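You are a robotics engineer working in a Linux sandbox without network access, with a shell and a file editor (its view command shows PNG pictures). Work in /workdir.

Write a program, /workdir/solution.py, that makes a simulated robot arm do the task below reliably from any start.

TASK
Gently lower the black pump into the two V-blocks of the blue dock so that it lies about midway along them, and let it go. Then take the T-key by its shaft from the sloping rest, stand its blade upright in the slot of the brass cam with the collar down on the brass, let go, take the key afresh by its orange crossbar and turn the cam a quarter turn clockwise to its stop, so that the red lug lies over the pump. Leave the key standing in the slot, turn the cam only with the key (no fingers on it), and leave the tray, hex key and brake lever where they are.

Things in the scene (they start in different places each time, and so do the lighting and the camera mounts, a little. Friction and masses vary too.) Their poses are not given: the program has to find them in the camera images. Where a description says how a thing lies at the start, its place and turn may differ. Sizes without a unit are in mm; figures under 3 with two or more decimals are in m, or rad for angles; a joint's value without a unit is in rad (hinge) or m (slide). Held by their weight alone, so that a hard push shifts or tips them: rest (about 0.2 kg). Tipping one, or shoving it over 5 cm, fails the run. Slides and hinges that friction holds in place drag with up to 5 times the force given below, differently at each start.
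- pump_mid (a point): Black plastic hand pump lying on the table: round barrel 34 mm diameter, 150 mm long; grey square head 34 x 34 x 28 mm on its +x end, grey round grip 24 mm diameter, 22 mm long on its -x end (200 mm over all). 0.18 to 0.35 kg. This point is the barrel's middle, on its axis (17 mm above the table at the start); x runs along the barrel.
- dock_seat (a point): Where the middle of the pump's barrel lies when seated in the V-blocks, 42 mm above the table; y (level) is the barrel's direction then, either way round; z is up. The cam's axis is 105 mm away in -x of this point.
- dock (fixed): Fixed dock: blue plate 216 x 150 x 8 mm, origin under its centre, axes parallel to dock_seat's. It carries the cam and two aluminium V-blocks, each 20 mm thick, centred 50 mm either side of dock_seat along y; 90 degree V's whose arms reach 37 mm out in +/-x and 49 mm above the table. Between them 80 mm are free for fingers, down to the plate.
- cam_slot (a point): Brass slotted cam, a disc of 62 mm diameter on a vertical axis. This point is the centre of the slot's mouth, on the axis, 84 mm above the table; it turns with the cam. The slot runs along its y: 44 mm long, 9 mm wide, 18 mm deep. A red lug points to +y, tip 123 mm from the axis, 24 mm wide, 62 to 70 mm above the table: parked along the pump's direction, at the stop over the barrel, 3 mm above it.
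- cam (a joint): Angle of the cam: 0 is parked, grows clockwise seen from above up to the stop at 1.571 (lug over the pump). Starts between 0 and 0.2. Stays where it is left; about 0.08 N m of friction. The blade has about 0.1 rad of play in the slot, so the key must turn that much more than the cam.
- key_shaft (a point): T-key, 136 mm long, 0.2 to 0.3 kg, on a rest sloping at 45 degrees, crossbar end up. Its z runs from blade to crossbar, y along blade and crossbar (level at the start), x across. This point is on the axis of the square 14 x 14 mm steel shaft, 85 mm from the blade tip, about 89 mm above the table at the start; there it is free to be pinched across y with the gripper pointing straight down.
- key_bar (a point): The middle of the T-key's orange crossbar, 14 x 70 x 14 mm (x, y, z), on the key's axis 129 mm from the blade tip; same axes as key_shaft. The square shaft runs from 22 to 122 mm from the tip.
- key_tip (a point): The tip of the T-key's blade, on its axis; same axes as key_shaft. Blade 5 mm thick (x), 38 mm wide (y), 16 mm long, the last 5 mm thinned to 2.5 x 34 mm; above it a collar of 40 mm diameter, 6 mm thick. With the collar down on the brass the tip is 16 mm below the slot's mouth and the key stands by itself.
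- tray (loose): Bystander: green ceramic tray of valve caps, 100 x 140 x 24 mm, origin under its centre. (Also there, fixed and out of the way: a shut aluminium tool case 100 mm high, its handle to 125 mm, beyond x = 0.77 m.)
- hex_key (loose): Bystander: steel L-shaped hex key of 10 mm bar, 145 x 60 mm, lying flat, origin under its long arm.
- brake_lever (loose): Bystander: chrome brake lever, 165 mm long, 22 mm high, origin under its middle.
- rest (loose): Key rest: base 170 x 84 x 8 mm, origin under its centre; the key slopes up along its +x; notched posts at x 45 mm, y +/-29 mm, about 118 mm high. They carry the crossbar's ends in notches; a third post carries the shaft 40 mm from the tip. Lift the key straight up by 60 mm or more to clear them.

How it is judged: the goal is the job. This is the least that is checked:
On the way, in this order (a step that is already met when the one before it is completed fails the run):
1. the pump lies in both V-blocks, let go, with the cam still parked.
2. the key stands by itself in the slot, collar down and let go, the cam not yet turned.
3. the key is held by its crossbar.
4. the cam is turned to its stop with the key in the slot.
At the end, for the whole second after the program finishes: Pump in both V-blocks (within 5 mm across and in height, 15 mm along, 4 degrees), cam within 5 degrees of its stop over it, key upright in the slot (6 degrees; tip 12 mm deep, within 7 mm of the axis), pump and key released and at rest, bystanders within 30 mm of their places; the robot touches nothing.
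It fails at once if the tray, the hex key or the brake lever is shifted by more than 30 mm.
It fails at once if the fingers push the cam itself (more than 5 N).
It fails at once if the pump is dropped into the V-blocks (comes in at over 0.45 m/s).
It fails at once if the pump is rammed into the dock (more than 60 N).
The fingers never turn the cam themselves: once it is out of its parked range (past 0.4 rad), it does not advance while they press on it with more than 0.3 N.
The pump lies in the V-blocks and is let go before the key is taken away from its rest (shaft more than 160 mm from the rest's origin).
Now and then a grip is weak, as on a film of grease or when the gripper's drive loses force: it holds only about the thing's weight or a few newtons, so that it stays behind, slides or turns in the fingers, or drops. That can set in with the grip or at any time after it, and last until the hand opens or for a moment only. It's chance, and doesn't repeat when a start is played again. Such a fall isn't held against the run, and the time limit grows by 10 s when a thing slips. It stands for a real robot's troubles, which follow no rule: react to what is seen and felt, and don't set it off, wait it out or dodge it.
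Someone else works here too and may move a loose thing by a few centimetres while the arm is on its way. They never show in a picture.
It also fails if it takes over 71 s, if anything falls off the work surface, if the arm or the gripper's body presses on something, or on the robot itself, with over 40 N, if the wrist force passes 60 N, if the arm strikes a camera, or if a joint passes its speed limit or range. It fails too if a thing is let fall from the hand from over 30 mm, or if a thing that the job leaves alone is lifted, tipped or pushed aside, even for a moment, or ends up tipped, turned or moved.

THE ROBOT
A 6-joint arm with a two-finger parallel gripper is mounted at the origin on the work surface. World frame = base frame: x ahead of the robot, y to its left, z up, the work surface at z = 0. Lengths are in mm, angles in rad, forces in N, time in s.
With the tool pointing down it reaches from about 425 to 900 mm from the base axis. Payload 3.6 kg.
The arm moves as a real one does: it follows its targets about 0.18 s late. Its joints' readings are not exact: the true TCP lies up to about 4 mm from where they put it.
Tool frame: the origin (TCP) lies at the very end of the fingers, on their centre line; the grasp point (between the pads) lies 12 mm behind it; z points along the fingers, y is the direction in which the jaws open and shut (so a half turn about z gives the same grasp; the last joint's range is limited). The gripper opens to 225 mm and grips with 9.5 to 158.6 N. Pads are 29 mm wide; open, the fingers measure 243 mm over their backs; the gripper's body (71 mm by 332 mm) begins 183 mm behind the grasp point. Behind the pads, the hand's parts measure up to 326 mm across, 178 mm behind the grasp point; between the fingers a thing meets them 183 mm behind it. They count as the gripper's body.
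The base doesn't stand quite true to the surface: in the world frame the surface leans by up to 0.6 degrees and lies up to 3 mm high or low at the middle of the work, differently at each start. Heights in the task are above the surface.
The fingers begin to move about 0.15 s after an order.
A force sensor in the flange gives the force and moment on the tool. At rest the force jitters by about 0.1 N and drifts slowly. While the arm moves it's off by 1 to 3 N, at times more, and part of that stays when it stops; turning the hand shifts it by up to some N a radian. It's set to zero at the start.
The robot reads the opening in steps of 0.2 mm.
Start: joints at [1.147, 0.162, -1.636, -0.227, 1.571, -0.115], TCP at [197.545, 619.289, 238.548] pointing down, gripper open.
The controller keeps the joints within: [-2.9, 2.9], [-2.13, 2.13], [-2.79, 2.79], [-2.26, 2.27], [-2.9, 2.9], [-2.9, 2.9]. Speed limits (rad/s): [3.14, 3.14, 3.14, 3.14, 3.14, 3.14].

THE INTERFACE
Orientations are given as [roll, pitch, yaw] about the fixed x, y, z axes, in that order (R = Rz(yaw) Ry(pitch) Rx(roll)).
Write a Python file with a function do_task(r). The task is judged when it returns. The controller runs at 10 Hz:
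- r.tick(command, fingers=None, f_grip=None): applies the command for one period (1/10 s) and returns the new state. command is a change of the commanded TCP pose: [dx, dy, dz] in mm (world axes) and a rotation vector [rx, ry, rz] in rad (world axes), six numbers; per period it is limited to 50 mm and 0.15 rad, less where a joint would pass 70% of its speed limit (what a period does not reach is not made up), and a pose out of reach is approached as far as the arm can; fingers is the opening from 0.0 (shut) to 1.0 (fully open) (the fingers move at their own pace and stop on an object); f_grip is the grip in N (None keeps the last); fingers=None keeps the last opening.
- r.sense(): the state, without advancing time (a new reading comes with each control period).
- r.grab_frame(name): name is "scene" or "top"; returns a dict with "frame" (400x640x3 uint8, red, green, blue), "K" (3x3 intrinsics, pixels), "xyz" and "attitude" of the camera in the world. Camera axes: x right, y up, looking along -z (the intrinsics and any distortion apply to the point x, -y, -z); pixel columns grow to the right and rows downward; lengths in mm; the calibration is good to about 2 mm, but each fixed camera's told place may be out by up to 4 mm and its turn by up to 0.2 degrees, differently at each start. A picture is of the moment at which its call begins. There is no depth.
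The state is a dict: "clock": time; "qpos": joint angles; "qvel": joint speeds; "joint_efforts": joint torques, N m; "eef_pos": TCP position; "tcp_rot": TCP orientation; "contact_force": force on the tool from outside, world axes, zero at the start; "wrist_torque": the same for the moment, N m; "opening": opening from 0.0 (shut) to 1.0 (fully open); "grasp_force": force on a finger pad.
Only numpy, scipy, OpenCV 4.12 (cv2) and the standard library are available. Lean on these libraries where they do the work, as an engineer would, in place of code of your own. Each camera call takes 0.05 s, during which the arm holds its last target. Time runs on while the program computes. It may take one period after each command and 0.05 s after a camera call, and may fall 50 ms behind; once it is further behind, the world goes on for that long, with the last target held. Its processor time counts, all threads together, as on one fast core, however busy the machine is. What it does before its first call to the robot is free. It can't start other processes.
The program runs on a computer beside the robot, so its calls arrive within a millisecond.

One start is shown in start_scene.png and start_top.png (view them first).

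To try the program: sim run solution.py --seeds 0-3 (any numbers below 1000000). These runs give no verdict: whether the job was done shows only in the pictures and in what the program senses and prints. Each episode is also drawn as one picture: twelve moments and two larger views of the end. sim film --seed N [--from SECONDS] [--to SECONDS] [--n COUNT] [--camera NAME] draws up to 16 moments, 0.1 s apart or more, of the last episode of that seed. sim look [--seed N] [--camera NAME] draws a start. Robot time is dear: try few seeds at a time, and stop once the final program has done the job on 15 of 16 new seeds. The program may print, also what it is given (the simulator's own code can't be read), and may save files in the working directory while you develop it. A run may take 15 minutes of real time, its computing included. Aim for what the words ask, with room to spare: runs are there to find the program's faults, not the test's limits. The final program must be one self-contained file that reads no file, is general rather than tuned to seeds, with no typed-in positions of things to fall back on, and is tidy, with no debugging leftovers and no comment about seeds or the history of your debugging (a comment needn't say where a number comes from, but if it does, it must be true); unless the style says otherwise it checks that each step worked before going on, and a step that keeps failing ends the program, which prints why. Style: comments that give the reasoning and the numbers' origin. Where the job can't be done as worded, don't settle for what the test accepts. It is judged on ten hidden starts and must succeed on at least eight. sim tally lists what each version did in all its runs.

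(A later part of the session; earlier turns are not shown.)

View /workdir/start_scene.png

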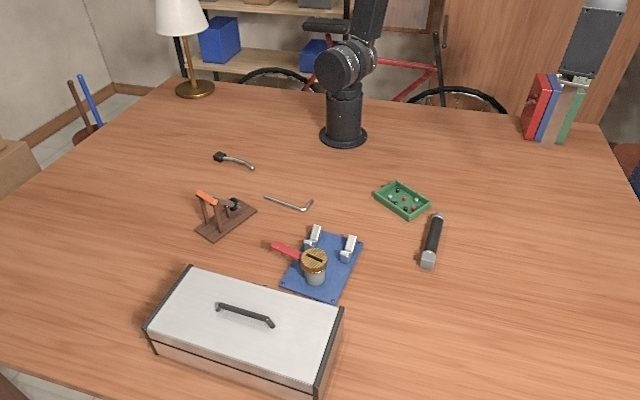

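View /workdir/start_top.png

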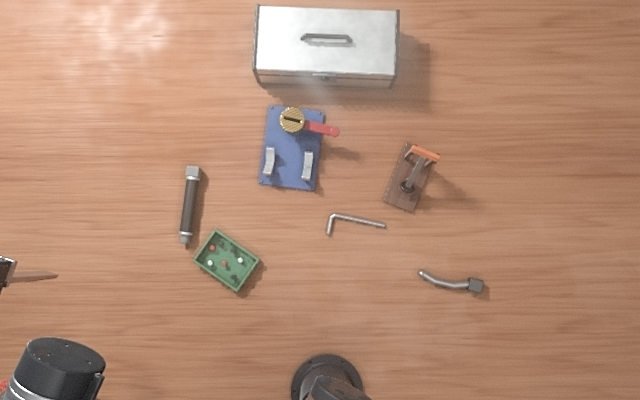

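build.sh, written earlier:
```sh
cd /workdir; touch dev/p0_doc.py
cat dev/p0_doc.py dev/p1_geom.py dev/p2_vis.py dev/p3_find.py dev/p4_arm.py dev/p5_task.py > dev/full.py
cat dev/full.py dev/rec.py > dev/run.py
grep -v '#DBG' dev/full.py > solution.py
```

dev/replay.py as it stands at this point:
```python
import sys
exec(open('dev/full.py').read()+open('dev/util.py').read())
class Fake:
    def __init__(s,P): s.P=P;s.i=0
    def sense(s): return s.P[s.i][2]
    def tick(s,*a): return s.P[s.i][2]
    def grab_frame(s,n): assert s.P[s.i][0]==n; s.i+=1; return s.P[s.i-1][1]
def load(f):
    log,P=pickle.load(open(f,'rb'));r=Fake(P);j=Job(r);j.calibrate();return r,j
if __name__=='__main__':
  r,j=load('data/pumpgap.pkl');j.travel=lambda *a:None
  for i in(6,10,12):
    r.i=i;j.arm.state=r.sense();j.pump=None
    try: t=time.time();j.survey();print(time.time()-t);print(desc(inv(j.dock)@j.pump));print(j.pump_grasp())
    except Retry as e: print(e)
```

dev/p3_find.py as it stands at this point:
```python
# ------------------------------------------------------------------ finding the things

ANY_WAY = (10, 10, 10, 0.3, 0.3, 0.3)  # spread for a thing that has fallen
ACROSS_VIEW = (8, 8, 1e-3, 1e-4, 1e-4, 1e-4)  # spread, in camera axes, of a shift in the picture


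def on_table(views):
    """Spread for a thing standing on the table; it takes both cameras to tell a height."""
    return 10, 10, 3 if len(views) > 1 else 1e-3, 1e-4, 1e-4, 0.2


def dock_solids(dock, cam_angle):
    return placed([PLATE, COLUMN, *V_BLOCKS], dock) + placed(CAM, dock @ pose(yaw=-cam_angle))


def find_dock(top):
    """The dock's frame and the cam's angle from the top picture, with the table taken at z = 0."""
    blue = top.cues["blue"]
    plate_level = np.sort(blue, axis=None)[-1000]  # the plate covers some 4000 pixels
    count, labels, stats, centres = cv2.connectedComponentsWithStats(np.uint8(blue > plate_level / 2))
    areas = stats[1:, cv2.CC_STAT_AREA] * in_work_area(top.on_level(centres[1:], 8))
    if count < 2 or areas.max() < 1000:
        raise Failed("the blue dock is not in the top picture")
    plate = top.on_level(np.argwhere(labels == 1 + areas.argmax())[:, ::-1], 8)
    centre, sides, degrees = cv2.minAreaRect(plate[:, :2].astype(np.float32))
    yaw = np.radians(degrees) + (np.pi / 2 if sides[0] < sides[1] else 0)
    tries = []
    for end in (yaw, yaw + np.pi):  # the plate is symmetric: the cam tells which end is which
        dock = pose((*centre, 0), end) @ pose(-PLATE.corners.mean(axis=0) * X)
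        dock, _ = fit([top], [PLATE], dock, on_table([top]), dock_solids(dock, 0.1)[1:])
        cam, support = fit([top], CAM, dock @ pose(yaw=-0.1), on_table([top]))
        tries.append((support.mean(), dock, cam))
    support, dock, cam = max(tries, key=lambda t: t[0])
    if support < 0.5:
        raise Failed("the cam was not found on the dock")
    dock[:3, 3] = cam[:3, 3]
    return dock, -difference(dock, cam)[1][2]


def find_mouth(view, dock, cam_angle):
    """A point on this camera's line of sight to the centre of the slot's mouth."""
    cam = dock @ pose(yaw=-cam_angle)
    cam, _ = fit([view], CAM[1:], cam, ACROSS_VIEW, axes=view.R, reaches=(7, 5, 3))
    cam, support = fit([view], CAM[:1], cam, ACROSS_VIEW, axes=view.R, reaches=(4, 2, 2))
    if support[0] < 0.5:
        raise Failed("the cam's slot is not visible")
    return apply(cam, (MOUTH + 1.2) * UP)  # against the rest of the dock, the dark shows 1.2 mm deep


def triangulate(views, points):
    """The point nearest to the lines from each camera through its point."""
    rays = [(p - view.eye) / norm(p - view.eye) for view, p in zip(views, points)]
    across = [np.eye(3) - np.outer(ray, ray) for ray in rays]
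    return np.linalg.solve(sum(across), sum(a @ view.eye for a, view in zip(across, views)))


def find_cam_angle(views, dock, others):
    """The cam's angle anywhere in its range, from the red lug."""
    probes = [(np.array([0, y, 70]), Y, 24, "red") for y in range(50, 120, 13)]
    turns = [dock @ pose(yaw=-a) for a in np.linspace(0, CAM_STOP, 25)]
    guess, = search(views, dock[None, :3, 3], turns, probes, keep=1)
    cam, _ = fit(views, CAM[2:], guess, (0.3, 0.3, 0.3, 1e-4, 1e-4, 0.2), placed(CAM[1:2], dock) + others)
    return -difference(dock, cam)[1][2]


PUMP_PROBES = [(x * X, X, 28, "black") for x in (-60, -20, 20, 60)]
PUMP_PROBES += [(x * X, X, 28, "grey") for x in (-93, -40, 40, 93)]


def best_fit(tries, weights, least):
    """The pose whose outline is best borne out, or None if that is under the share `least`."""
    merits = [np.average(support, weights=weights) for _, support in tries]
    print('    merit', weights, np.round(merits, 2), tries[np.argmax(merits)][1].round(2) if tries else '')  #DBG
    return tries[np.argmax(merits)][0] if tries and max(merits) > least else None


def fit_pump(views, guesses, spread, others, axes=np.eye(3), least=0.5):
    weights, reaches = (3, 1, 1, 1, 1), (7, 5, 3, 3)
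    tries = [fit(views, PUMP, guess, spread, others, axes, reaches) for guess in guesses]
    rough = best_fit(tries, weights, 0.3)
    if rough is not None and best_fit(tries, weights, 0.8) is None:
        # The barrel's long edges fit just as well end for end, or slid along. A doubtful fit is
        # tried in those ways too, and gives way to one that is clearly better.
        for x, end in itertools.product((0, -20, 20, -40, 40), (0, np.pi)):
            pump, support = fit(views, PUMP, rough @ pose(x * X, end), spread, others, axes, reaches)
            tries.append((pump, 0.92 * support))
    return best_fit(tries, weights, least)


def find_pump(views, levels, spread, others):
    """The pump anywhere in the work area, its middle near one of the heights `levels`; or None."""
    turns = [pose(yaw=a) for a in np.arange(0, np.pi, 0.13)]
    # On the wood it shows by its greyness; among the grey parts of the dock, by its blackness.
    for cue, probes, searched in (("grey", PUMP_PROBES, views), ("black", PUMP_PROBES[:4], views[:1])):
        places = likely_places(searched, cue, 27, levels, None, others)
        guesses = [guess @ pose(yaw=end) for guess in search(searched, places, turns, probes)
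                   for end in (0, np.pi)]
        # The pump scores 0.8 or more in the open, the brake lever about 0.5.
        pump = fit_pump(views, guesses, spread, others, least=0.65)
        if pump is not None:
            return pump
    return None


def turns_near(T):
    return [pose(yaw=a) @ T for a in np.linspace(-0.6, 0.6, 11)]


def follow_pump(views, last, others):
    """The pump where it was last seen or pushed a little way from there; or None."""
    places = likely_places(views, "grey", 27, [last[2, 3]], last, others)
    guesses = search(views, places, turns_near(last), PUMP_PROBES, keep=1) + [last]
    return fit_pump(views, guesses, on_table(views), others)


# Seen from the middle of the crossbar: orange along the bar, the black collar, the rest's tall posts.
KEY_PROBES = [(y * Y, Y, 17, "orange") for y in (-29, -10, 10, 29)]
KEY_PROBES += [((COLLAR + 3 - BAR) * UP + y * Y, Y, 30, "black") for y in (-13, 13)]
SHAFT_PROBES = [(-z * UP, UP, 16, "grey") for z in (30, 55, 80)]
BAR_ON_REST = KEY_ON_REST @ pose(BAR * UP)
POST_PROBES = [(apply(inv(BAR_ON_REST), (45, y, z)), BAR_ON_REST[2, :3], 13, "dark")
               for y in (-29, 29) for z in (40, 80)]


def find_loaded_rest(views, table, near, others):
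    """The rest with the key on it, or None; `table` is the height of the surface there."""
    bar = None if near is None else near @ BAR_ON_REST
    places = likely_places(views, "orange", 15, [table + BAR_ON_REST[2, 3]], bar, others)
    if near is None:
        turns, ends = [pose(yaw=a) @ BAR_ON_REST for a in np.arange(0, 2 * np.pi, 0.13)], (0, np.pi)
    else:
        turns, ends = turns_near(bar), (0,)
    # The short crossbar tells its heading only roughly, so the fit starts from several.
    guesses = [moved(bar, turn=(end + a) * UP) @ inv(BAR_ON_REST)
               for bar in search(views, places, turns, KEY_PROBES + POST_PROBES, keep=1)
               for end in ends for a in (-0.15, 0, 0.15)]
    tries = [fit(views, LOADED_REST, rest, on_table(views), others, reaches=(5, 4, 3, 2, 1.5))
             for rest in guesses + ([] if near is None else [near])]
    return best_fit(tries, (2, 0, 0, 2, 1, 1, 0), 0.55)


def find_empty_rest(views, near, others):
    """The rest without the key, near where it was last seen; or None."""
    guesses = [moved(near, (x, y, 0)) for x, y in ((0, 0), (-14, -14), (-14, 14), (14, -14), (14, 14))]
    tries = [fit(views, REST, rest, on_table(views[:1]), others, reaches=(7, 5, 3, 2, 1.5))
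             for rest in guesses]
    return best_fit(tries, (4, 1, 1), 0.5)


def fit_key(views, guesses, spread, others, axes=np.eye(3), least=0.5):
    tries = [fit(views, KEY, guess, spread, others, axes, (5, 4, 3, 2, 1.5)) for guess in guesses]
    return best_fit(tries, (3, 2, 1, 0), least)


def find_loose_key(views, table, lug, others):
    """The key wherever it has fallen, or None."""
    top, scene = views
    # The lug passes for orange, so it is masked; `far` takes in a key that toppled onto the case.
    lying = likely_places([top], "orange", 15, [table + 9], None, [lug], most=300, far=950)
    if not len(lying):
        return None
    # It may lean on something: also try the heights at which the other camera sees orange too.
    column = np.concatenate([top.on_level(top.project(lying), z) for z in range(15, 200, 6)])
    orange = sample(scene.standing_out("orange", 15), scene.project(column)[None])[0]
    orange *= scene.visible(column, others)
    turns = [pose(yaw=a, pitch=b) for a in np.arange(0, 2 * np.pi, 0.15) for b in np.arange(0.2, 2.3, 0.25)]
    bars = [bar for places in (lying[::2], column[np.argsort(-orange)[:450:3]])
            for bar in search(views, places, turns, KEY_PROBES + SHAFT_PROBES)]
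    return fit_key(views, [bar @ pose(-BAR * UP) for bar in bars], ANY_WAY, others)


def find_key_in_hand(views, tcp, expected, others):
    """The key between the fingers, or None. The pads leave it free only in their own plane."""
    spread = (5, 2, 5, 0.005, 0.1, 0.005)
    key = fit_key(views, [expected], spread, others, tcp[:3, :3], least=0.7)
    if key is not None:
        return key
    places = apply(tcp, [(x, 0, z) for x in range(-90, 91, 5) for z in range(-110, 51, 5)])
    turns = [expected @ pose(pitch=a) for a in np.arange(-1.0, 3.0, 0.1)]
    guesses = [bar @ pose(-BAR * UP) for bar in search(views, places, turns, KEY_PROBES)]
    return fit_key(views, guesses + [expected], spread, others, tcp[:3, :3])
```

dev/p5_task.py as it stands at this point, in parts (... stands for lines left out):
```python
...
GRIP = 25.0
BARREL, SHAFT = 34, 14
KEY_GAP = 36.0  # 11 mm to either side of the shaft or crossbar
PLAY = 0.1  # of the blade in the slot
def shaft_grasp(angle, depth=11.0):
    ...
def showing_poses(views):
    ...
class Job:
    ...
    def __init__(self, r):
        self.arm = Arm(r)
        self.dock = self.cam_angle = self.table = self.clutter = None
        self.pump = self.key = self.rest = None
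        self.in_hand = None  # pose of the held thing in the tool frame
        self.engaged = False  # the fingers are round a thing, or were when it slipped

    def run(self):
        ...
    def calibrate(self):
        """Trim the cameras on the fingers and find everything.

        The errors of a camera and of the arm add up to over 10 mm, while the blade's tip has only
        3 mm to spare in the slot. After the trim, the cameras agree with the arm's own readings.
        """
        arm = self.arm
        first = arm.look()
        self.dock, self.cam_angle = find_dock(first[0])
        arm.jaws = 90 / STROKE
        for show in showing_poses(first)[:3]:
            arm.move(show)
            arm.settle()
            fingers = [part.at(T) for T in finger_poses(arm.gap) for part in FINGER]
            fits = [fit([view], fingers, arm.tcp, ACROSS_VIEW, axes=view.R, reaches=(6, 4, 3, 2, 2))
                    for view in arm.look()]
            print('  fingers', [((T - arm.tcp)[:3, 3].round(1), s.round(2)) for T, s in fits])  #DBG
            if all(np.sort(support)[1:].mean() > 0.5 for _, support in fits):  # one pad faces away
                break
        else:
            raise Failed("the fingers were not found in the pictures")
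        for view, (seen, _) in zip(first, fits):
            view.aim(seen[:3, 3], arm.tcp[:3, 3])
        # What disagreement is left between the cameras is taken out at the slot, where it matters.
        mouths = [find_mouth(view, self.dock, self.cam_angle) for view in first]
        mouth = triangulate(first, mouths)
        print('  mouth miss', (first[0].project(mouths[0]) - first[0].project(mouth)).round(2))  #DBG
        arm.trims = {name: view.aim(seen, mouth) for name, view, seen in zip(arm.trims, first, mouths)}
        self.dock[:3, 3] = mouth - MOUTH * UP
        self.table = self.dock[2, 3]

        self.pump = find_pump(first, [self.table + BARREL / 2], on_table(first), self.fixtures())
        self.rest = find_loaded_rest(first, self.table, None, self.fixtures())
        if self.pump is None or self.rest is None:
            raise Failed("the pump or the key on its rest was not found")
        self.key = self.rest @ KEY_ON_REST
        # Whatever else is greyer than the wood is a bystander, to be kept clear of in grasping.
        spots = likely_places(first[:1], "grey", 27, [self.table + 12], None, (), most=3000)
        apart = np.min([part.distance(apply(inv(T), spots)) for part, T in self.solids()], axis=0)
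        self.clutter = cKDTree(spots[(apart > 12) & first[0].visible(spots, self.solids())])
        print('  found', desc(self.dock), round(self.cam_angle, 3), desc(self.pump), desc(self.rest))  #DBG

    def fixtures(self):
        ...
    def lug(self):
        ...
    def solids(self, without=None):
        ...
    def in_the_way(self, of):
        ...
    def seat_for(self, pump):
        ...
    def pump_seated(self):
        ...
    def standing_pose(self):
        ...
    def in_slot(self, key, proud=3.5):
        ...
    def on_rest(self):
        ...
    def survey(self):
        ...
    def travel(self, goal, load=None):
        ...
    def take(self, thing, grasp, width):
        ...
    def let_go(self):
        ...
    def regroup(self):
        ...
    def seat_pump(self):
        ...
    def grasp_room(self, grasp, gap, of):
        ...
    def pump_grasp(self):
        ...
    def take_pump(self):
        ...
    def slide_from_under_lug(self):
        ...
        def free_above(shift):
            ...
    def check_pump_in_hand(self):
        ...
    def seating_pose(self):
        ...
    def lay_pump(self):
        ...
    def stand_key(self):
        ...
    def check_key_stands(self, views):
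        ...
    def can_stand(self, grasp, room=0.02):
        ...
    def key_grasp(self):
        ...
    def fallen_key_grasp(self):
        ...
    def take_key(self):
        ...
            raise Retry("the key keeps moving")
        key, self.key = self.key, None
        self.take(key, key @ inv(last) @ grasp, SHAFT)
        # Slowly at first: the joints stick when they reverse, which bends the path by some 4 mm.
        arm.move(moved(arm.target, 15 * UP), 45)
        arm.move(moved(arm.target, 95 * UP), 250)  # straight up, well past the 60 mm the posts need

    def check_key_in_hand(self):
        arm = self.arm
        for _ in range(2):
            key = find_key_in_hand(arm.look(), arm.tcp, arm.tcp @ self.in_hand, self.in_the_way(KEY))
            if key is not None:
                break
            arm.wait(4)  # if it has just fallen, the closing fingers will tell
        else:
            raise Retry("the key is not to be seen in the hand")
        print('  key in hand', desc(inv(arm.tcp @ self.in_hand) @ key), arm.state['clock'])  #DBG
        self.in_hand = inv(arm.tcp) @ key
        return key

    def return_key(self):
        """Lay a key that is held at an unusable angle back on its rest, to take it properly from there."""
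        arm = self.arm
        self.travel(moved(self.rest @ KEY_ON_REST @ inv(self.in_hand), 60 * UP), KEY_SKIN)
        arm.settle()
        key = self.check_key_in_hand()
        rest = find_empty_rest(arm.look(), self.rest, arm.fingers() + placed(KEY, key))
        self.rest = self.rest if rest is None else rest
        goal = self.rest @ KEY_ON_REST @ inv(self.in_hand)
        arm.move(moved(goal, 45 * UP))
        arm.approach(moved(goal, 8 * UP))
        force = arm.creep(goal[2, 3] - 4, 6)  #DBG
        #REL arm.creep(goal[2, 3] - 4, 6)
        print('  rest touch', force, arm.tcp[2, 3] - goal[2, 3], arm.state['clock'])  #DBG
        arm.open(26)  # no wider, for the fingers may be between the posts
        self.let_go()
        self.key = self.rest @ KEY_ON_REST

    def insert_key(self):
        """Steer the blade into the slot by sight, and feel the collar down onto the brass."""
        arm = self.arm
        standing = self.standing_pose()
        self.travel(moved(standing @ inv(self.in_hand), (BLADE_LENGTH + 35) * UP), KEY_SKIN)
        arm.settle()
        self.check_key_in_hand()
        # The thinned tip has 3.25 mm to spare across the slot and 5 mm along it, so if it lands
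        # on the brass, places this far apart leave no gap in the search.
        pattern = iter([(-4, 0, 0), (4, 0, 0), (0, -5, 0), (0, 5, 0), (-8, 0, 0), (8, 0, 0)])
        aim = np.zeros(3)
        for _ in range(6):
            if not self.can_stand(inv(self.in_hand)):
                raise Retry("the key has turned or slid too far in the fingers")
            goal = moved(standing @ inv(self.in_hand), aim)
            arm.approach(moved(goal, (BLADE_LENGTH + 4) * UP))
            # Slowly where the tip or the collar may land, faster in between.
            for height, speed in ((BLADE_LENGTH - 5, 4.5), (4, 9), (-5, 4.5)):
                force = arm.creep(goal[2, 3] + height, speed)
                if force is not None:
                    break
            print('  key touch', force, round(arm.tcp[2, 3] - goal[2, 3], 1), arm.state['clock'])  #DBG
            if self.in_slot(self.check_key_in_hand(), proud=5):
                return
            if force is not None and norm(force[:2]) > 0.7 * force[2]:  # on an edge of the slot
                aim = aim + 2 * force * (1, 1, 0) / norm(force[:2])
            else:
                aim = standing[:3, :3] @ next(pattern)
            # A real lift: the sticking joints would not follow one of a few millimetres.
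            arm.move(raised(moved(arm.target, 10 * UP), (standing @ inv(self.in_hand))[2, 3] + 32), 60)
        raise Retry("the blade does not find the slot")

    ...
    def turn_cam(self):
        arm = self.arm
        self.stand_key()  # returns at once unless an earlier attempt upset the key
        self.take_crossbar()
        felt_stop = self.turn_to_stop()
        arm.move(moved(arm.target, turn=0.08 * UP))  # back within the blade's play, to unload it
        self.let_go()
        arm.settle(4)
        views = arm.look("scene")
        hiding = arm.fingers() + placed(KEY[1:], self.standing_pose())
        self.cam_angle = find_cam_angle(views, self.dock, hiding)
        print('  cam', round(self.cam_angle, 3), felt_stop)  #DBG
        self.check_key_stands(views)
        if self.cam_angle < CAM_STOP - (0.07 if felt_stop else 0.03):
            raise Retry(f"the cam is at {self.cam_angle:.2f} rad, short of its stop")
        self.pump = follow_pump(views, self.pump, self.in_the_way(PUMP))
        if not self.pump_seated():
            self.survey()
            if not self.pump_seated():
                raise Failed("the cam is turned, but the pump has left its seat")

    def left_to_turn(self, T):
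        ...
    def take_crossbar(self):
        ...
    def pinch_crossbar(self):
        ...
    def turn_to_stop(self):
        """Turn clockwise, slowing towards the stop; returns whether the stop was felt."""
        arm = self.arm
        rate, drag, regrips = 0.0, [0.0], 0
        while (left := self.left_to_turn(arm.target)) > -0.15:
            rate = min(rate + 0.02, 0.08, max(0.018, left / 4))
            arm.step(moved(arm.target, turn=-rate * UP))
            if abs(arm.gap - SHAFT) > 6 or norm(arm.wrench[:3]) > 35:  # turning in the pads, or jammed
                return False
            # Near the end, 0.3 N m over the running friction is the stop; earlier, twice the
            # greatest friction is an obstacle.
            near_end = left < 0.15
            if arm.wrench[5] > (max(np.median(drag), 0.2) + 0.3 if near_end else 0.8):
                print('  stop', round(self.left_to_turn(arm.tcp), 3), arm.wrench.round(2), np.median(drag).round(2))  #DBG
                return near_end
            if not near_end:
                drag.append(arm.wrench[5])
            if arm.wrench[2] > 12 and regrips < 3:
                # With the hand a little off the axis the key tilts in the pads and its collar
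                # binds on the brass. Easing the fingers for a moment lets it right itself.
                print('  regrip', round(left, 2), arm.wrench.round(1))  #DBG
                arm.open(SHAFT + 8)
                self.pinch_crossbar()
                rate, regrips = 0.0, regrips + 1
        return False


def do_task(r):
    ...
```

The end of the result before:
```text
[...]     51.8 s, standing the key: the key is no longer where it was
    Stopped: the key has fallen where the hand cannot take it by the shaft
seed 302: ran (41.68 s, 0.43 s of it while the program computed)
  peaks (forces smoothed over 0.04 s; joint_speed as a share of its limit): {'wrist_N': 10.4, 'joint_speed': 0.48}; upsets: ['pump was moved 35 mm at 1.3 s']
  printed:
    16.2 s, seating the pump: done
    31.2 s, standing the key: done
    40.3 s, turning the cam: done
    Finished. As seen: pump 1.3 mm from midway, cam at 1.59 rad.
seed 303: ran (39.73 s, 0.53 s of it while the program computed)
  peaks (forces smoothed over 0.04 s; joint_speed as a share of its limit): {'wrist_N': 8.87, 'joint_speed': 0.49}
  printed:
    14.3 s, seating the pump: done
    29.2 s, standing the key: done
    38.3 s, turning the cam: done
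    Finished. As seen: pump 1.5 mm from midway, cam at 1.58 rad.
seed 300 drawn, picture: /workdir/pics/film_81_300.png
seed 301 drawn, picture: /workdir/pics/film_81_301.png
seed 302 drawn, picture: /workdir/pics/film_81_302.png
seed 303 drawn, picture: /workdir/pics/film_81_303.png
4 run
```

```bash
cd /workdir; sim film --seed 301 --from 19 --to 49 --n 16 --camera scene; cp "$(ls -t pics/*.png | head -1)" dev/z.png; sim run dev/run.py --seeds 301 | cut -c1-170 | head -70
```

View /workdir/dev/z.png

```text
picture: /workdir/pics/part_1_301.png
seed 301: ran (40.96 s, 0.41 s of it while the program computed)
  peaks (forces smoothed over 0.04 s; joint_speed as a share of its limit): {'wrist_N': 10.26, 'joint_speed': 0.49}; upsets: ['pump was moved 23 mm at 4.6 s']
  printed:
      fingers [(array([ 1.6, -6.6,  0.2]), array([0.  , 0.81, 0.51, 0.98])), (array([ 1.3,  1.2, -2. ]), array([0.54, 0.91, 0.03, 0.79]))]
      mouth miss [-0.03  0.01]
        merit (3, 1, 1, 1, 1) [0.69 0.87 0.54 0.41] [1.   0.75 1.   0.76 0.57]
        merit (3, 1, 1, 1, 1) [0.69 0.87 0.54 0.41] [1.   0.75 1.   0.76 0.57]
        merit (3, 1, 1, 1, 1) [0.69 0.87 0.54 0.41] [1.   0.75 1.   0.76 0.57]
        merit (2, 0, 0, 2, 1, 1, 0) [0.79 0.88 0.88 0.31 0.46 0.49] [0.96 0.83 0.94 0.86 0.75 0.92 0.85]
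      found [ 668.7  100.    -4.2   -0.    -0.  -165.2] 0.093 [ 555.8 -209.    15.     0.     0.   -78.2] [579.7 384.8  -5.7  -0.    0.  -27.3]
      seat error [269.9 -83.2 -22.8   0.    0.   -3. ]
        merit (3, 1, 1, 1, 1) [0.86 0.86] [0.96 0.58 0.98 0.8  0.79]
        merit (3, 1, 1, 1, 1) [0.86 0.86] [0.96 0.58 0.98 0.8  0.79]
        merit (3, 1, 1, 1, 1) [0.86 0.86] [0.96 0.58 0.98 0.8  0.79]
      pump again [-9.3 21.8 -0.  -0.   0.  -0.2] 64 [  0.  -0.  -9. 180.  -0.   0.]
        merit (3, 1, 1, 1, 1) [0.89 0.89] [0.98 0.65 0.99 0.87 0.77]
        merit (3, 1, 1, 1, 1) [0.89 0.89] [0.98 0.65 0.99 0.87 0.77]
        merit (3, 1, 1, 1, 1) [0.89 0.89] [0.98 0.65 0.99 0.87 0.77]
      pump again [-0.1 -0.1 -0.  -0.   0.  -0.2] 64 [   0.    0.   -9. -180.   -0.   -0.]
        merit (3, 1, 1, 1, 1) [0.79 0.42 0.5  0.8  0.81 0.33 0.32] [1.   0.56 0.74 0.59 0.75]
        merit (3, 1, 1, 1, 1) [0.79 0.42 0.5  0.8  0.81 0.33 0.32] [1.   0.56 0.74 0.59 0.75]
        merit (3, 1, 1, 1, 1) [0.79 0.42 0.5  0.8  0.81 0.33 0.32] [1.   0.56 0.74 0.59 0.75]
      pump in hand [-0.5  0.  -1.2 -0.   1.1 -0. ]
      pump touch [-5.33  0.14  9.31] 2.3 13.95
        merit (3, 1, 1, 1, 1) [0.43 0.72] [0.66 0.65 0.63 0.79 1.  ]
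        merit (3, 1, 1, 1, 1) [0.43 0.72] [0.66 0.65 0.63 0.79 1.  ]
        merit (3, 1, 1, 1, 1) [0.43 0.72 0.67 0.45 0.39 0.3  0.32 0.39 0.37 0.35 0.37 0.4 ] [0.66 0.65 0.63 0.79 1.  ]
      seat error [-0.2  1.6  0.  -0.  -0.   0. ]
    15.2 s, seating the pump: done
      slot error [-67.3 315.2 -46.2] [ -0.   45.  -36.7]
        merit (2, 0, 0, 2, 1, 1, 0) [0.49 0.82 0.83 0.82] [0.97 0.93 0.62 0.69 0.71 0.91 0.38]
      key again [-0.1  0.4 -0.1  0.2  0.  -0.2] [ -0.7  -0.  -17.  180.  -36.    0. ]
        merit (3, 2, 1, 0) [0.68] [0.73 0.51 0.9  0.9 ]
        merit (3, 2, 1, 0) [0.67 0.55 0.68] [0.73 0.51 0.9  0.9 ]
      key in hand [ 0.3 -0.7  3.7 -0.1  0.1 -0. ] 23.3333
      key touch [-0.52 -0.07  4.88] 0.9 28.6
        merit (3, 2, 1, 0) [0.79] [0.82 0.71 0.87 0.  ]
      key in hand [-0.5 -0.1 -0.  -0.1  0.3  0. ] 28.6
      slot error [-0.3 -0.1  0.9] [-0.1  0.2 -0. ]
        merit (3, 2, 1, 0) [0.69 0.73] [0.59 0.86 0.91 0.  ]
      slot error [-1.  -0.1  0. ] [-0.3  0.4  1.9]
    30.0 s, standing the key: done
      slot error [-1.  -0.1  0. ] [-0.3  0.4  1.9]
      stop -0.037 [-2.28  4.22  6.62 -0.21  1.03  0.82] 0.07
      cam 1.528 True
        merit (3, 2, 1, 0) [0.89 0.88] [0.82 1.   0.88 0.  ]
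      slot error [-0.2  1.3 -0. ] [ 0.2  0.2 -8.8]
        merit (3, 1, 1, 1, 1) [0.4  0.75] [0.79 0.68 0.71 0.63 0.89]
        merit (3, 1, 1, 1, 1) [0.4  0.75] [0.79 0.68 0.71 0.63 0.89]
        merit (3, 1, 1, 1, 1) [0.4  0.75 0.69 0.43 0.33 0.26 0.36 0.34 0.33 0.31 0.32 0.42] [0.79 0.68 0.71 0.63 0.89]
      seat error [-0.3 -0.2 -0.  -0.  -0.   0.6]
    39.5 s, turning the cam: done
    Finished. As seen: pump 0.3 mm from midway, cam at 1.53 rad.
    log 30b1be
seed 301 drawn, picture: /workdir/pics/film_82_301.png
1 run
```

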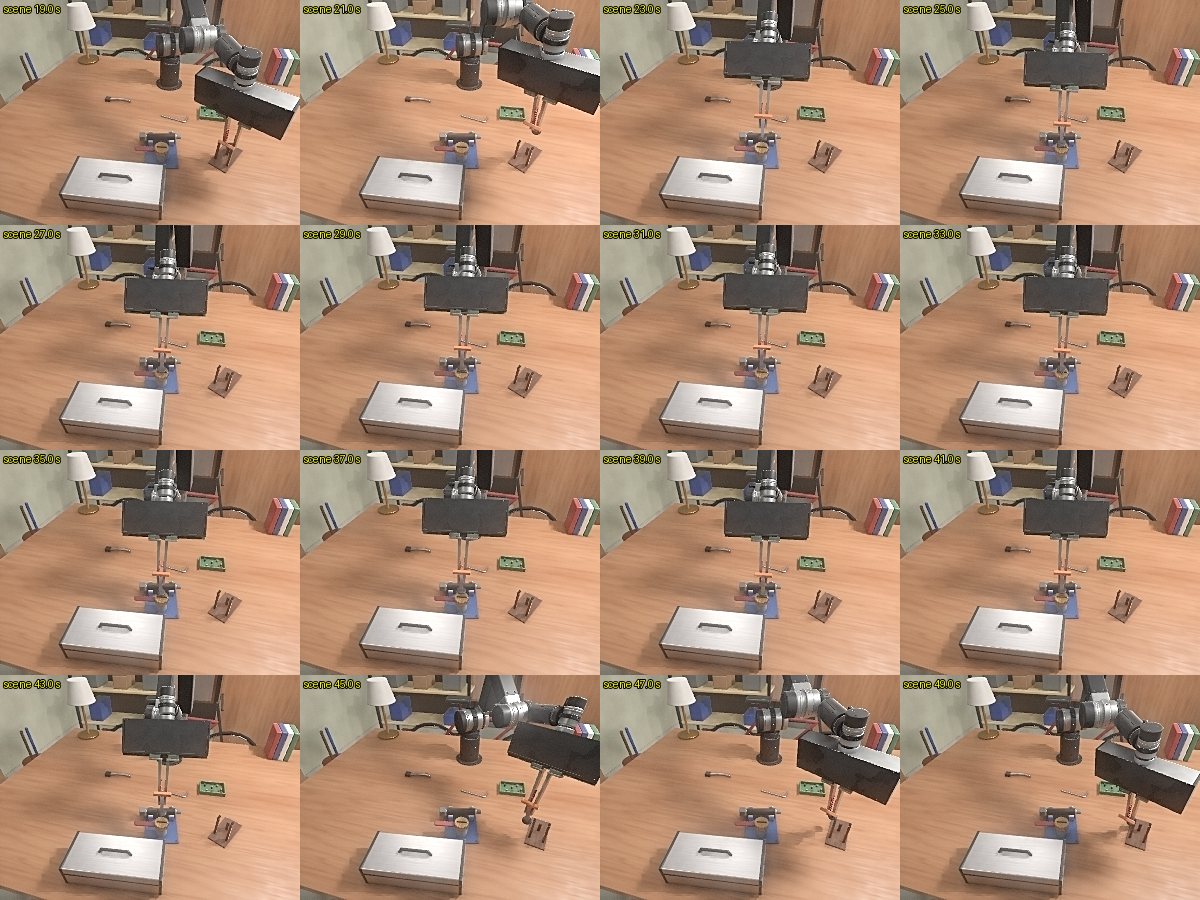

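```bash
cd /workdir; cp data/r_30b1be.pkl data/k301.pkl; cat > dev/t4.py <<'E'
exec(open('dev/replay.py').read().split("if __name__")[0].replace('dev/full.py','solution.py'))
import glob
def hands(f):
    r,j=load(f)
    for i,(n,d,s) in enumerate(r.P):
        if n=='top' and abs(s['opening']*225-14)<1 and norm(s['eef_pos'][:2]-j.dock[:2,3])<15:
            r.i=i;j.arm.state=s;j.key=None;j.pump=j.seat_for(j.pump);yield j,j.arm.look(),j.arm.tcp,j.in_the_way(KEY)
if __name__=='__main__':
  H=list(hands('data/k301.pkl'));j,V,T,O=H[-1]
  g=inv(T)@find_key_in_hand(V,T,j.standing_pose(),O);I=[]
  for j,V,T,O in H:
    I+=[draw(v,[(KEY,T@g)],T[:3,3],w=41,k=6) for v in V]
    for x,z,a in((0,0,0),(4,-4,0),(0,12,0),(0,0,.1),(0,0,-.1),(0,0,.2),(0,0,-.2),(0,15,.3),(0,15,-.15)):
        e=T@g@pose((x,0,z),pitch=a);k,s=fit(V,KEY,e,(5,2,5,.005,.1,.005),O,T[:3,:3],(5,4,3,2,1.5));k2=find_key_in_hand(V,T,e,O)
        print((x,z,a),desc(inv(T@g)@k)[[0,1,2,4]],s,None if k2 is None else desc(inv(T@g)@k2)[[0,1,2,4]])
  cv2.imwrite('dev/z.png',np.hstack(I)[...,::-1])
E
python3 dev/t4.py
```

View /workdir/dev/z.png

View /workdir/pics/film_81_301.png

```text
(0, 0, 0) [ 0.4  0.2  0.2 -0.3] [0.75 0.52 0.9  0.9 ] [ 0.4  0.2  0.2 -0.3]
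(4, -4, 0) [ 2.5  0.2 -0.1 -2.8] [0.76 0.31 0.96 0.62] [ 1.4  0.2  0.3 -1.7]
(0, 12, 0) [-0.8  0.3  0.7  1.5] [0.73 0.44 0.89 0.89] [ 1.4  0.2  0.3 -1.7]
(0, 0, 0.1) [-1.1  0.2  0.2  2. ] [0.71 0.51 0.91 0.88] [ 1.4  0.2  0.3 -1.7]
(0, 0, -0.1) [ 1.4  0.2  0.3 -1.5] [0.74 0.51 0.92 0.59] [ 1.4  0.2  0.3 -1.5]
(0, 0, 0.2) [-4.7  0.2  0.6  6.5] [0.69 0.53 0.84 0.62] [ 1.4  0.2  0.3 -1.7]
(0, 0, -0.2) [ 2.4  0.2  0.  -2.7] [0.75 0.33 0.93 0.42] [ 1.4  0.2  0.3 -1.7]
(0, 15, 0.3) [ 3.1  0.3 16.1 19.2] [0.35 0.32 0.71 0.33] [ 1.4  0.2  0.3 -1.7]
(0, 15, -0.15) [-0.2  0.1  8.1 -2.8] [0.69 0.34 0.89 1.  ] [ 2.7  0.3  0.3 -3.2]
(0, 0, 0) [ 0.   0.1 -0.1  0. ] [0.79 0.71 0.87 0.  ] [ 0.   0.1 -0.1  0. ]
(4, -4, 0) [-0.  -0.  -0.2  0. ] [0.77 0.71 0.88 0.  ] [-0.  -0.  -0.2  0. ]
(0, 12, 0) [ 0.   0.   0.2 -0. ] [0.79 0.71 0.87 0.  ] [ 0.   0.   0.2 -0. ]
(0, 0, 0.1) [0.  0.1 0.  0.1] [0.79 0.71 0.87 0.  ] [0.  0.1 0.  0.1]
(0, 0, -0.1) [ 0.1  0.1  0.1 -0. ] [0.76 0.71 0.87 0.  ] [ 0.1  0.1  0.1 -0. ]
(0, 0, 0.2) [ 0.   0.1 -0.1  0.2] [0.78 0.71 0.85 0.  ] [ 0.   0.1 -0.1  0.2]
(0, 0, -0.2) [ 0.2  0.   0.1 -0.1] [0.82 0.73 0.87 0.  ] [ 0.2  0.   0.1 -0.1]
(0, 15, 0.3) [ 2.2  0.3 19.4 21.6] [0.36 0.27 0.66 0.19] [-20.2   1.9  84.   26.9]
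(0, 15, -0.15) [ 0.1  0.1  0.3 -0.2] [0.8  0.71 0.87 0.  ] [ 0.1  0.1  0.3 -0.2]
```

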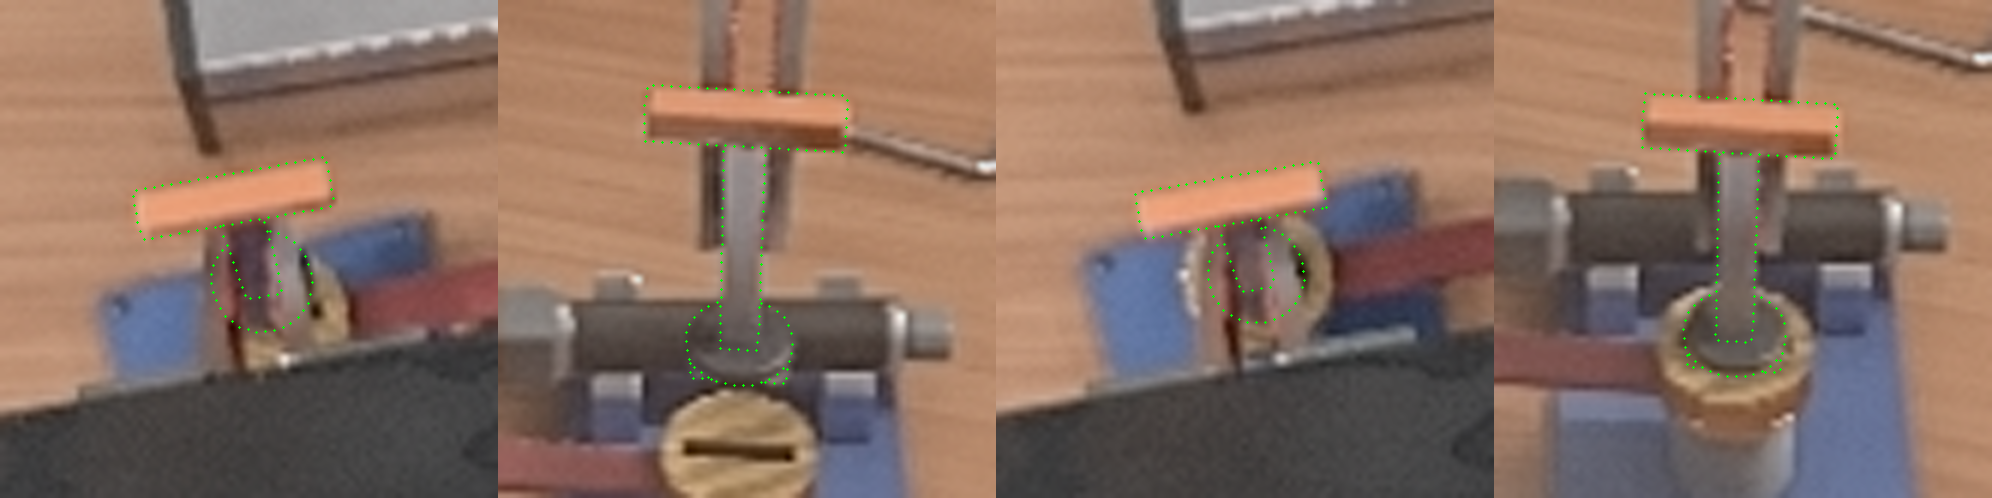

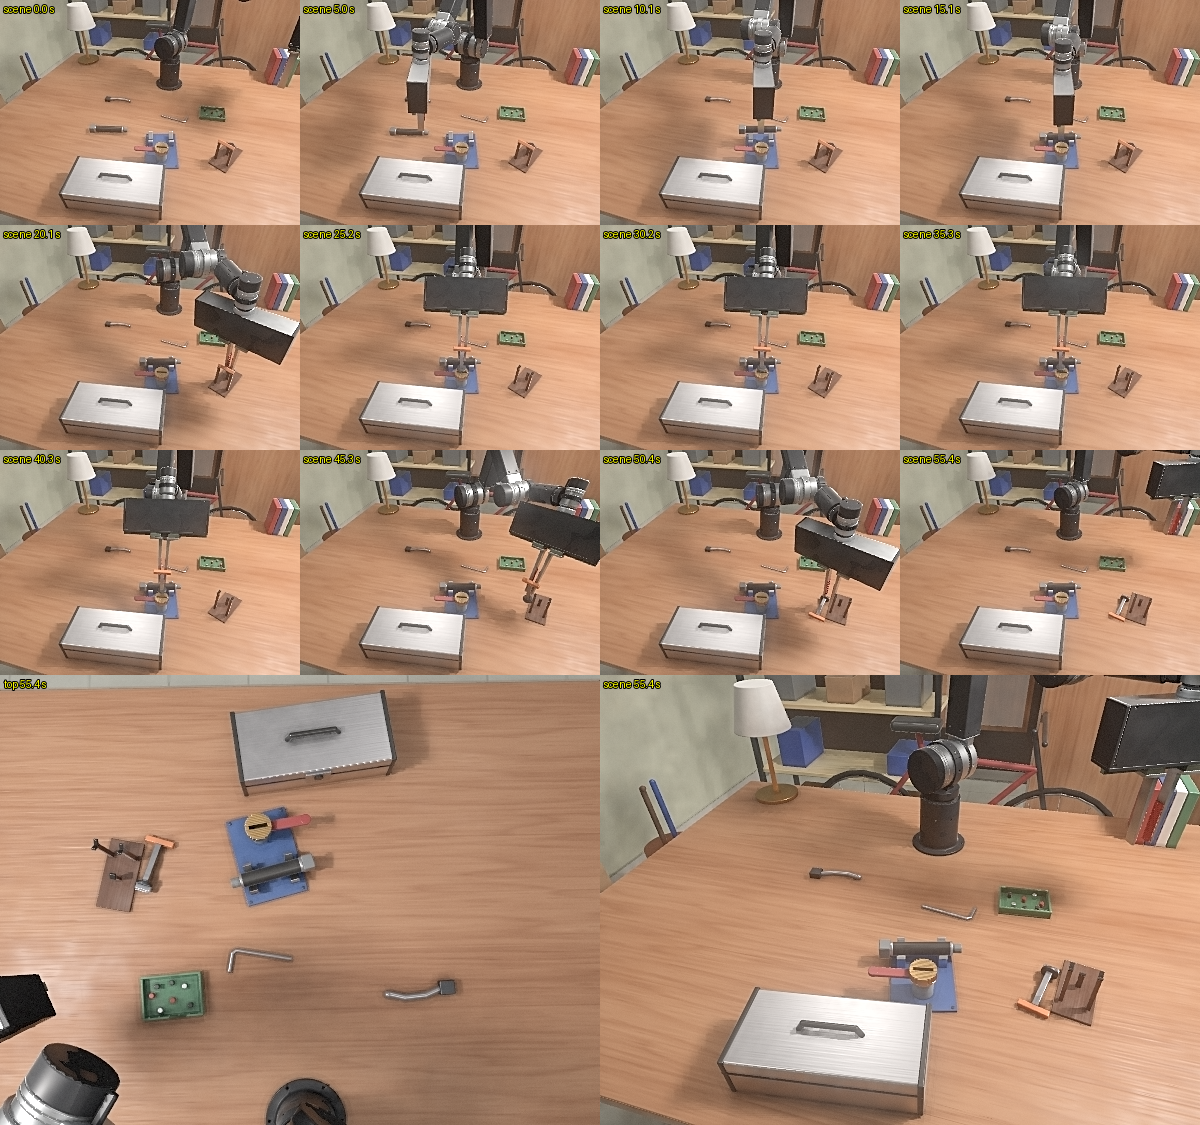

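```bash
cd /workdir; python3 - <<'E'
exec(open('dev/ed.py').read())
s=open('dev/p3_find.py').read()
s=s[:s.index("def find_key_in_hand")]+'''def find_key_in_hand(views, tcp, expected, others):
    """The key between the fingers, or None. The pads leave it free only in their own plane.

    A degree of tilt is 2 mm at the tip, and in a sound grip the rest's slope gives the tilt about
    as well as that. So a turned or slid key is believed only if it fits clearly better.
    """
    def tried(guess, tilt, credit):
        spread = (5, 2, 5, 0.005, tilt, 0.005)
        key, support = fit(views, KEY, guess, spread, others, tcp[:3, :3], KEY_REACHES)
        return key, credit * support

    tries = [tried(expected, 0.008, 1.0), tried(expected, 0.1, 0.9)]
    if best_fit(tries, KEY_WEIGHTS, 0.72) is None:
        # The crossbar is too long to be between the fingers, where the pads pass for orange.
        places = apply(tcp, [(x, 0, z) for x in range(-90, 91, 5) for z in range(-90, 51, 5)
                             if abs(x) >= 20 or z > 0])
        turns = [expected @ pose(pitch=a) for a in np.arange(-1.0, 3.0, 0.1)]
        tries += [tried(bar @ pose(pitch=a) @ pose(-BAR * UP), 0.1, 0.87)
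                  for bar in search(views, places, turns, KEY_PROBES) for a in (-0.12, 0, 0.12)]
    return best_fit(tries, KEY_WEIGHTS, 0.5)


'''
open('dev/p3_find.py','w').write(s)
edit('dev/p3_find.py',('''def fit_key(views, guesses, spread, others, axes=np.eye(3), least=0.5):
    tries = [fit(views, KEY, guess, spread, others, axes, (5, 4, 3, 2, 1.5)) for guess in guesses]
    return best_fit(tries, (3, 2, 1, 0), least)''','''KEY_WEIGHTS, KEY_REACHES = (3, 2, 1, 0), (5, 4, 3, 2, 1.5)  # the blade is mostly hidden, so it has no say


def fit_key(views, guesses, spread, others, least=0.5):
    tries = [fit(views, KEY, guess, spread, others, reaches=KEY_REACHES) for guess in guesses]
    return best_fit(tries, KEY_WEIGHTS, least)'''),
('''    guesses = [moved(near, (x, y, 0)) for x, y in ((0, 0), (-14, -14), (-14, 14), (14, -14), (14, 14))]
    tries = [fit(views, REST, rest, on_table(views[:1]), others, reaches=(7, 5, 3, 2, 1.5))
             for rest in guesses]
    return best_fit(tries, (4, 1, 1), 0.5)''','''    for shifts, turns in (((0,), (0,)), ((-28, 0, 28), (-0.25, 0, 0.25))):
        tries = [fit(views, REST, moved(near, (x, y, 0), a * UP), on_table(views[:1]), others,
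                     reaches=(7, 5, 3, 2, 1.5)) for x, y, a in itertools.product(shifts, shifts, turns)]
        rest = best_fit(tries, (4, 1, 1), 0.62)
        if rest is not None:
            return rest
    return None'''))
edit('dev/p5_task.py',('''        self.in_hand = inv(arm.tcp) @ key
        return key
''','''        return key
'''),("def check_key_in_hand","def see_key_in_hand"),
('''        key = self.check_key_in_hand()
        rest = find_empty_rest(arm.look(), self.rest, arm.fingers() + placed(KEY, key))
        self.rest = self.rest if rest is None else rest
''','''        key = self.see_key_in_hand()
        self.in_hand = inv(arm.tcp) @ key
        rest = find_empty_rest(arm.look(), self.rest, arm.fingers() + placed(KEY, key))
        if rest is None:
            raise Retry("the rest is not to be seen")
        self.rest = rest
'''),
('''        self.travel(moved(standing @ inv(self.in_hand), (BLADE_LENGTH + 35) * UP), KEY_SKIN)
        arm.settle()
        self.check_key_in_hand()
''','''        # It is measured with its tip 35 mm above the cam, on the scene camera's sight line to the
        # slot: there the black collar shows against the brass, not against the black pump.
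        sight = self.scene_eye - apply(self.dock, MOUTH * UP)
        self.travel(moved(standing @ inv(self.in_hand), (BLADE_LENGTH + 35) * sight / sight[2]), KEY_SKIN)
        arm.settle(2)
        self.in_hand = inv(arm.tcp) @ self.see_key_in_hand()
'''),
('''            arm.approach(moved(goal, (BLADE_LENGTH + 4) * UP))
''','''            arm.move(moved(goal, (BLADE_LENGTH + 20) * UP))
            arm.approach(moved(goal, (BLADE_LENGTH + 4) * UP))
'''),
('''            if self.in_slot(self.check_key_in_hand(), proud=5):
                return
            if force is not None and''','''            key = self.see_key_in_hand()
            if self.in_slot(key, proud=5):
                return
            if not alike(key, arm.tcp @ self.in_hand, 4, 0.06):  # it has moved in the fingers
                self.in_hand, aim = inv(arm.tcp) @ key, np.zeros(3)
            elif force is not None and'''),
("[2, 3] + 32), 60)","[2, 3] + 40), 90)"),
("self.dock = self.cam_angle = self.table = self.clutter = None","self.dock = self.cam_angle = self.table = self.clutter = self.scene_eye = None"),
("        self.dock, self.cam_angle = find_dock(first[0])\n","        self.scene_eye = first[1].eye\n        self.dock, self.cam_angle = find_dock(first[0])\n"),
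("                return near_end\n","                return self.left_to_turn(arm.tcp) < 0.01 and arm.gap < SHAFT + 1\n"),
("        if self.cam_angle < CAM_STOP - (0.07 if felt_stop else 0.03):","        # The half-hidden lug reads to about 0.04 rad, so a stop felt at the right angle counts most.\n        if self.cam_angle < CAM_STOP - (0.1 if felt_stop else 0.02):"))
E
sh dev/build.sh; python3 dev/t4.py | cut -c1-120; sim run dev/run.py --seeds 301 | sed -n '1,2p;/key again/,$p' | cut -c1-150 | grep -v '(3, 1'; sed -i "s/data\/k301.pkl/data\/r_30b1be.pkl/; s/<15:/<70:/" dev/t4.py; python3 dev/t4.py | head -9
```

View /workdir/dev/z.png

```text
(0, 0, 0) [ 0.5  0.1  0.5 -0.2] [0.73 0.51 0.92 0.9 ] [ 0.5  0.2  0.4 -0. ]
(4, -4, 0) [ 2.6  0.2  0.1 -2.7] [0.75 0.3  0.96 0.62] [ 0.5  0.1  0.1 -0. ]
(0, 12, 0) [-0.8  0.3  0.9  1.5] [0.7  0.44 0.89 0.89] [0.1 0.2 1.3 0.1]
(0, 0, 0.1) [-1.3  0.1  0.2  2.2] [0.71 0.38 0.89 0.88] [-4.3  0.2  0.8  5.8]
(0, 0, -0.1) [ 1.3  0.1  0.3 -1.2] [0.75 0.51 0.94 0.77] [ 4.4  0.3  0.9 -5.5]
(0, 0, 0.2) [-4.7  0.1  0.6  6.6] [0.69 0.51 0.8  0.62] [ 1.3  0.2  0.4 -1.3]
(0, 0, -0.2) [ 2.5  0.2  0.3 -2.8] [0.76 0.29 0.96 0.64] [ 1.3  0.2  0.4 -1.3]
(0, 15, 0.3) [ 3.   0.2 16.1 19.3] [0.35 0.32 0.71 0.27] [ 1.3  0.2  0.4 -1.3]
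(0, 15, -0.15) [-0.2  0.   8.2 -2.7] [0.71 0.36 0.89 1.  ] [ 0.5  0.2  0.5 -0.1]
(0, 0, 0) [-0.  -0.   0.1  0.1] [0.8  0.71 0.85 0.  ] [0.  0.  0.1 0. ]
(4, -4, 0) [-0.  -0.  -0.   0.1] [0.79 0.71 0.87 0.  ] [ 0.1 -0.   0.   0. ]
(0, 12, 0) [0.1 0.  0.3 0.1] [0.81 0.73 0.87 0.  ] [ 0.  -0.   0.2  0. ]
(0, 0, 0.1) [-0.   0.   0.   0.2] [0.77 0.71 0.87 0.  ] [-0.   0.   0.   0.2]
(0, 0, -0.1) [0.1 0.  0.1 0.1] [0.78 0.68 0.87 0.  ] [ 4.5  0.4 -0.1 -5.7]
(0, 0, 0.2) [-0.   0.  -0.   0.4] [0.78 0.71 0.87 0.  ] [-0.   0.  -0.   0.4]
(0, 0, -0.2) [ 0.  -0.   0.1 -0. ] [0.79 0.71 0.85 0.  ] [ 0.  -0.   0.1 -0. ]
(0, 15, 0.3) [ 2.2  0.4 19.5 21.8] [0.36 0.26 0.65 0.18] [-20.1   1.8  83.9  27. ]
(0, 15, -0.15) [ 0.1  0.   0.4 -0.1] [0.79 0.73 0.87 0.  ] [ 0.1  0.   0.4 -0.1]
seed 301: ran (40.53 s, 0.28 s of it while the program computed)
  peaks (forces smoothed over 0.04 s; joint_speed as a share of its limit): {'wrist_N': 10.16, 'joint_speed': 0.5}; upsets: ['pump was moved 23 mm at 
      key again [-0.2  0.4 -0.2  0.3  0.  -0.3] [ -0.7  -0.  -17.  180.  -36.    0. ]
        merit (3, 2, 1, 0) [0.78 0.69] [0.73 0.78 0.93 0.8 ]
        merit (3, 2, 1, 0) [0.78 0.69] [0.73 0.78 0.93 0.8 ]
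      key in hand [-0.1 -1.   3.8 -0.1  0.2 -0. ] 23.0667
      key touch [-1.29  0.37  4.57] 0.9 28.2667
        merit (3, 2, 1, 0) [0.81 0.71] [0.8  0.79 0.86 0.  ]
        merit (3, 2, 1, 0) [0.81 0.71] [0.8  0.79 0.86 0.  ]
      key in hand [-0.2  0.4  0.  -0.   0.2  0. ] 28.2667
      slot error [0.1 0.6 0.9] [-0.1  0.   0. ]
        merit (3, 2, 1, 0) [0.71 0.72] [0.55 0.93 0.81 0.  ]
      slot error [-0.5  0.8  0. ] [-0.   0.6 -0. ]
    29.7 s, standing the key: done
      slot error [-0.5  0.8  0. ] [-0.   0.6 -0. ]
      stop -0.033 [-0.65  4.99  2.07  0.45  0.06  0.61] 0.09
      cam 1.524 True
        merit (3, 2, 1, 0) [0.85 0.87] [0.81 0.97 0.84 0.  ]
      slot error [-0.3  1.2 -0. ] [ 0.2  0.3 -8.3]
      seat error [-0.  -0.1 -0.  -0.  -0.   0.4]
    39.1 s, turning the cam: done
    Finished. As seen: pump 0.0 mm from midway, cam at 1.52 rad.
    log 30b1be
seed 301 drawn, picture: /workdir/pics/film_83_301.png
1 run
(0, 0, 0) [ 0.2 -0.4  0.   0. ] [0.71 0.75 0.95 0.8 ] [ 0.2 -0.4  0.1  0. ]
(4, -4, 0) [ 0.1 -0.4 -0.1 -0. ] [0.71 0.75 0.95 0.8 ] [ 0.1 -0.4 -0.  -0. ]
(0, 12, 0) [ 0.2 -0.4  0.2 -0.1] [0.75 0.75 0.95 0.9 ] [ 0.2 -0.4  0.2 -0. ]
(0, 0, 0.1) [ 0.1 -0.4  0.1 -0. ] [0.73 0.75 0.95 0.8 ] [ 0.1 -0.4  0.1 -0. ]
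(0, 0, -0.1) [ 0.2 -0.4  0.  -0. ] [0.71 0.78 0.95 0.8 ] [ 2.  -0.2  7.  -5.7]
(0, 0, 0.2) [-3.1 -0.5  0.3  4.2] [0.7  0.5  0.89 0.88] [-36.9  -0.4  22.1  55. ]
(0, 0, -0.2) [ 4.7  0.   0.1 -6. ] [0.73 0.5  0.85 0.69] [  6.5   0.1   7.8 -11.5]
(0, 15, 0.3) [-7.  -0.5  1.1  9.5] [0.67 0.3  0.86 0.38] [-36.9  -0.4  22.1  55. ]
(0, 15, -0.15) [ 1.9 -0.2  7.3 -5.7] [0.69 0.65 0.93 0.6 ] [ 3.4 -0.1  8.8 -8.3]
```

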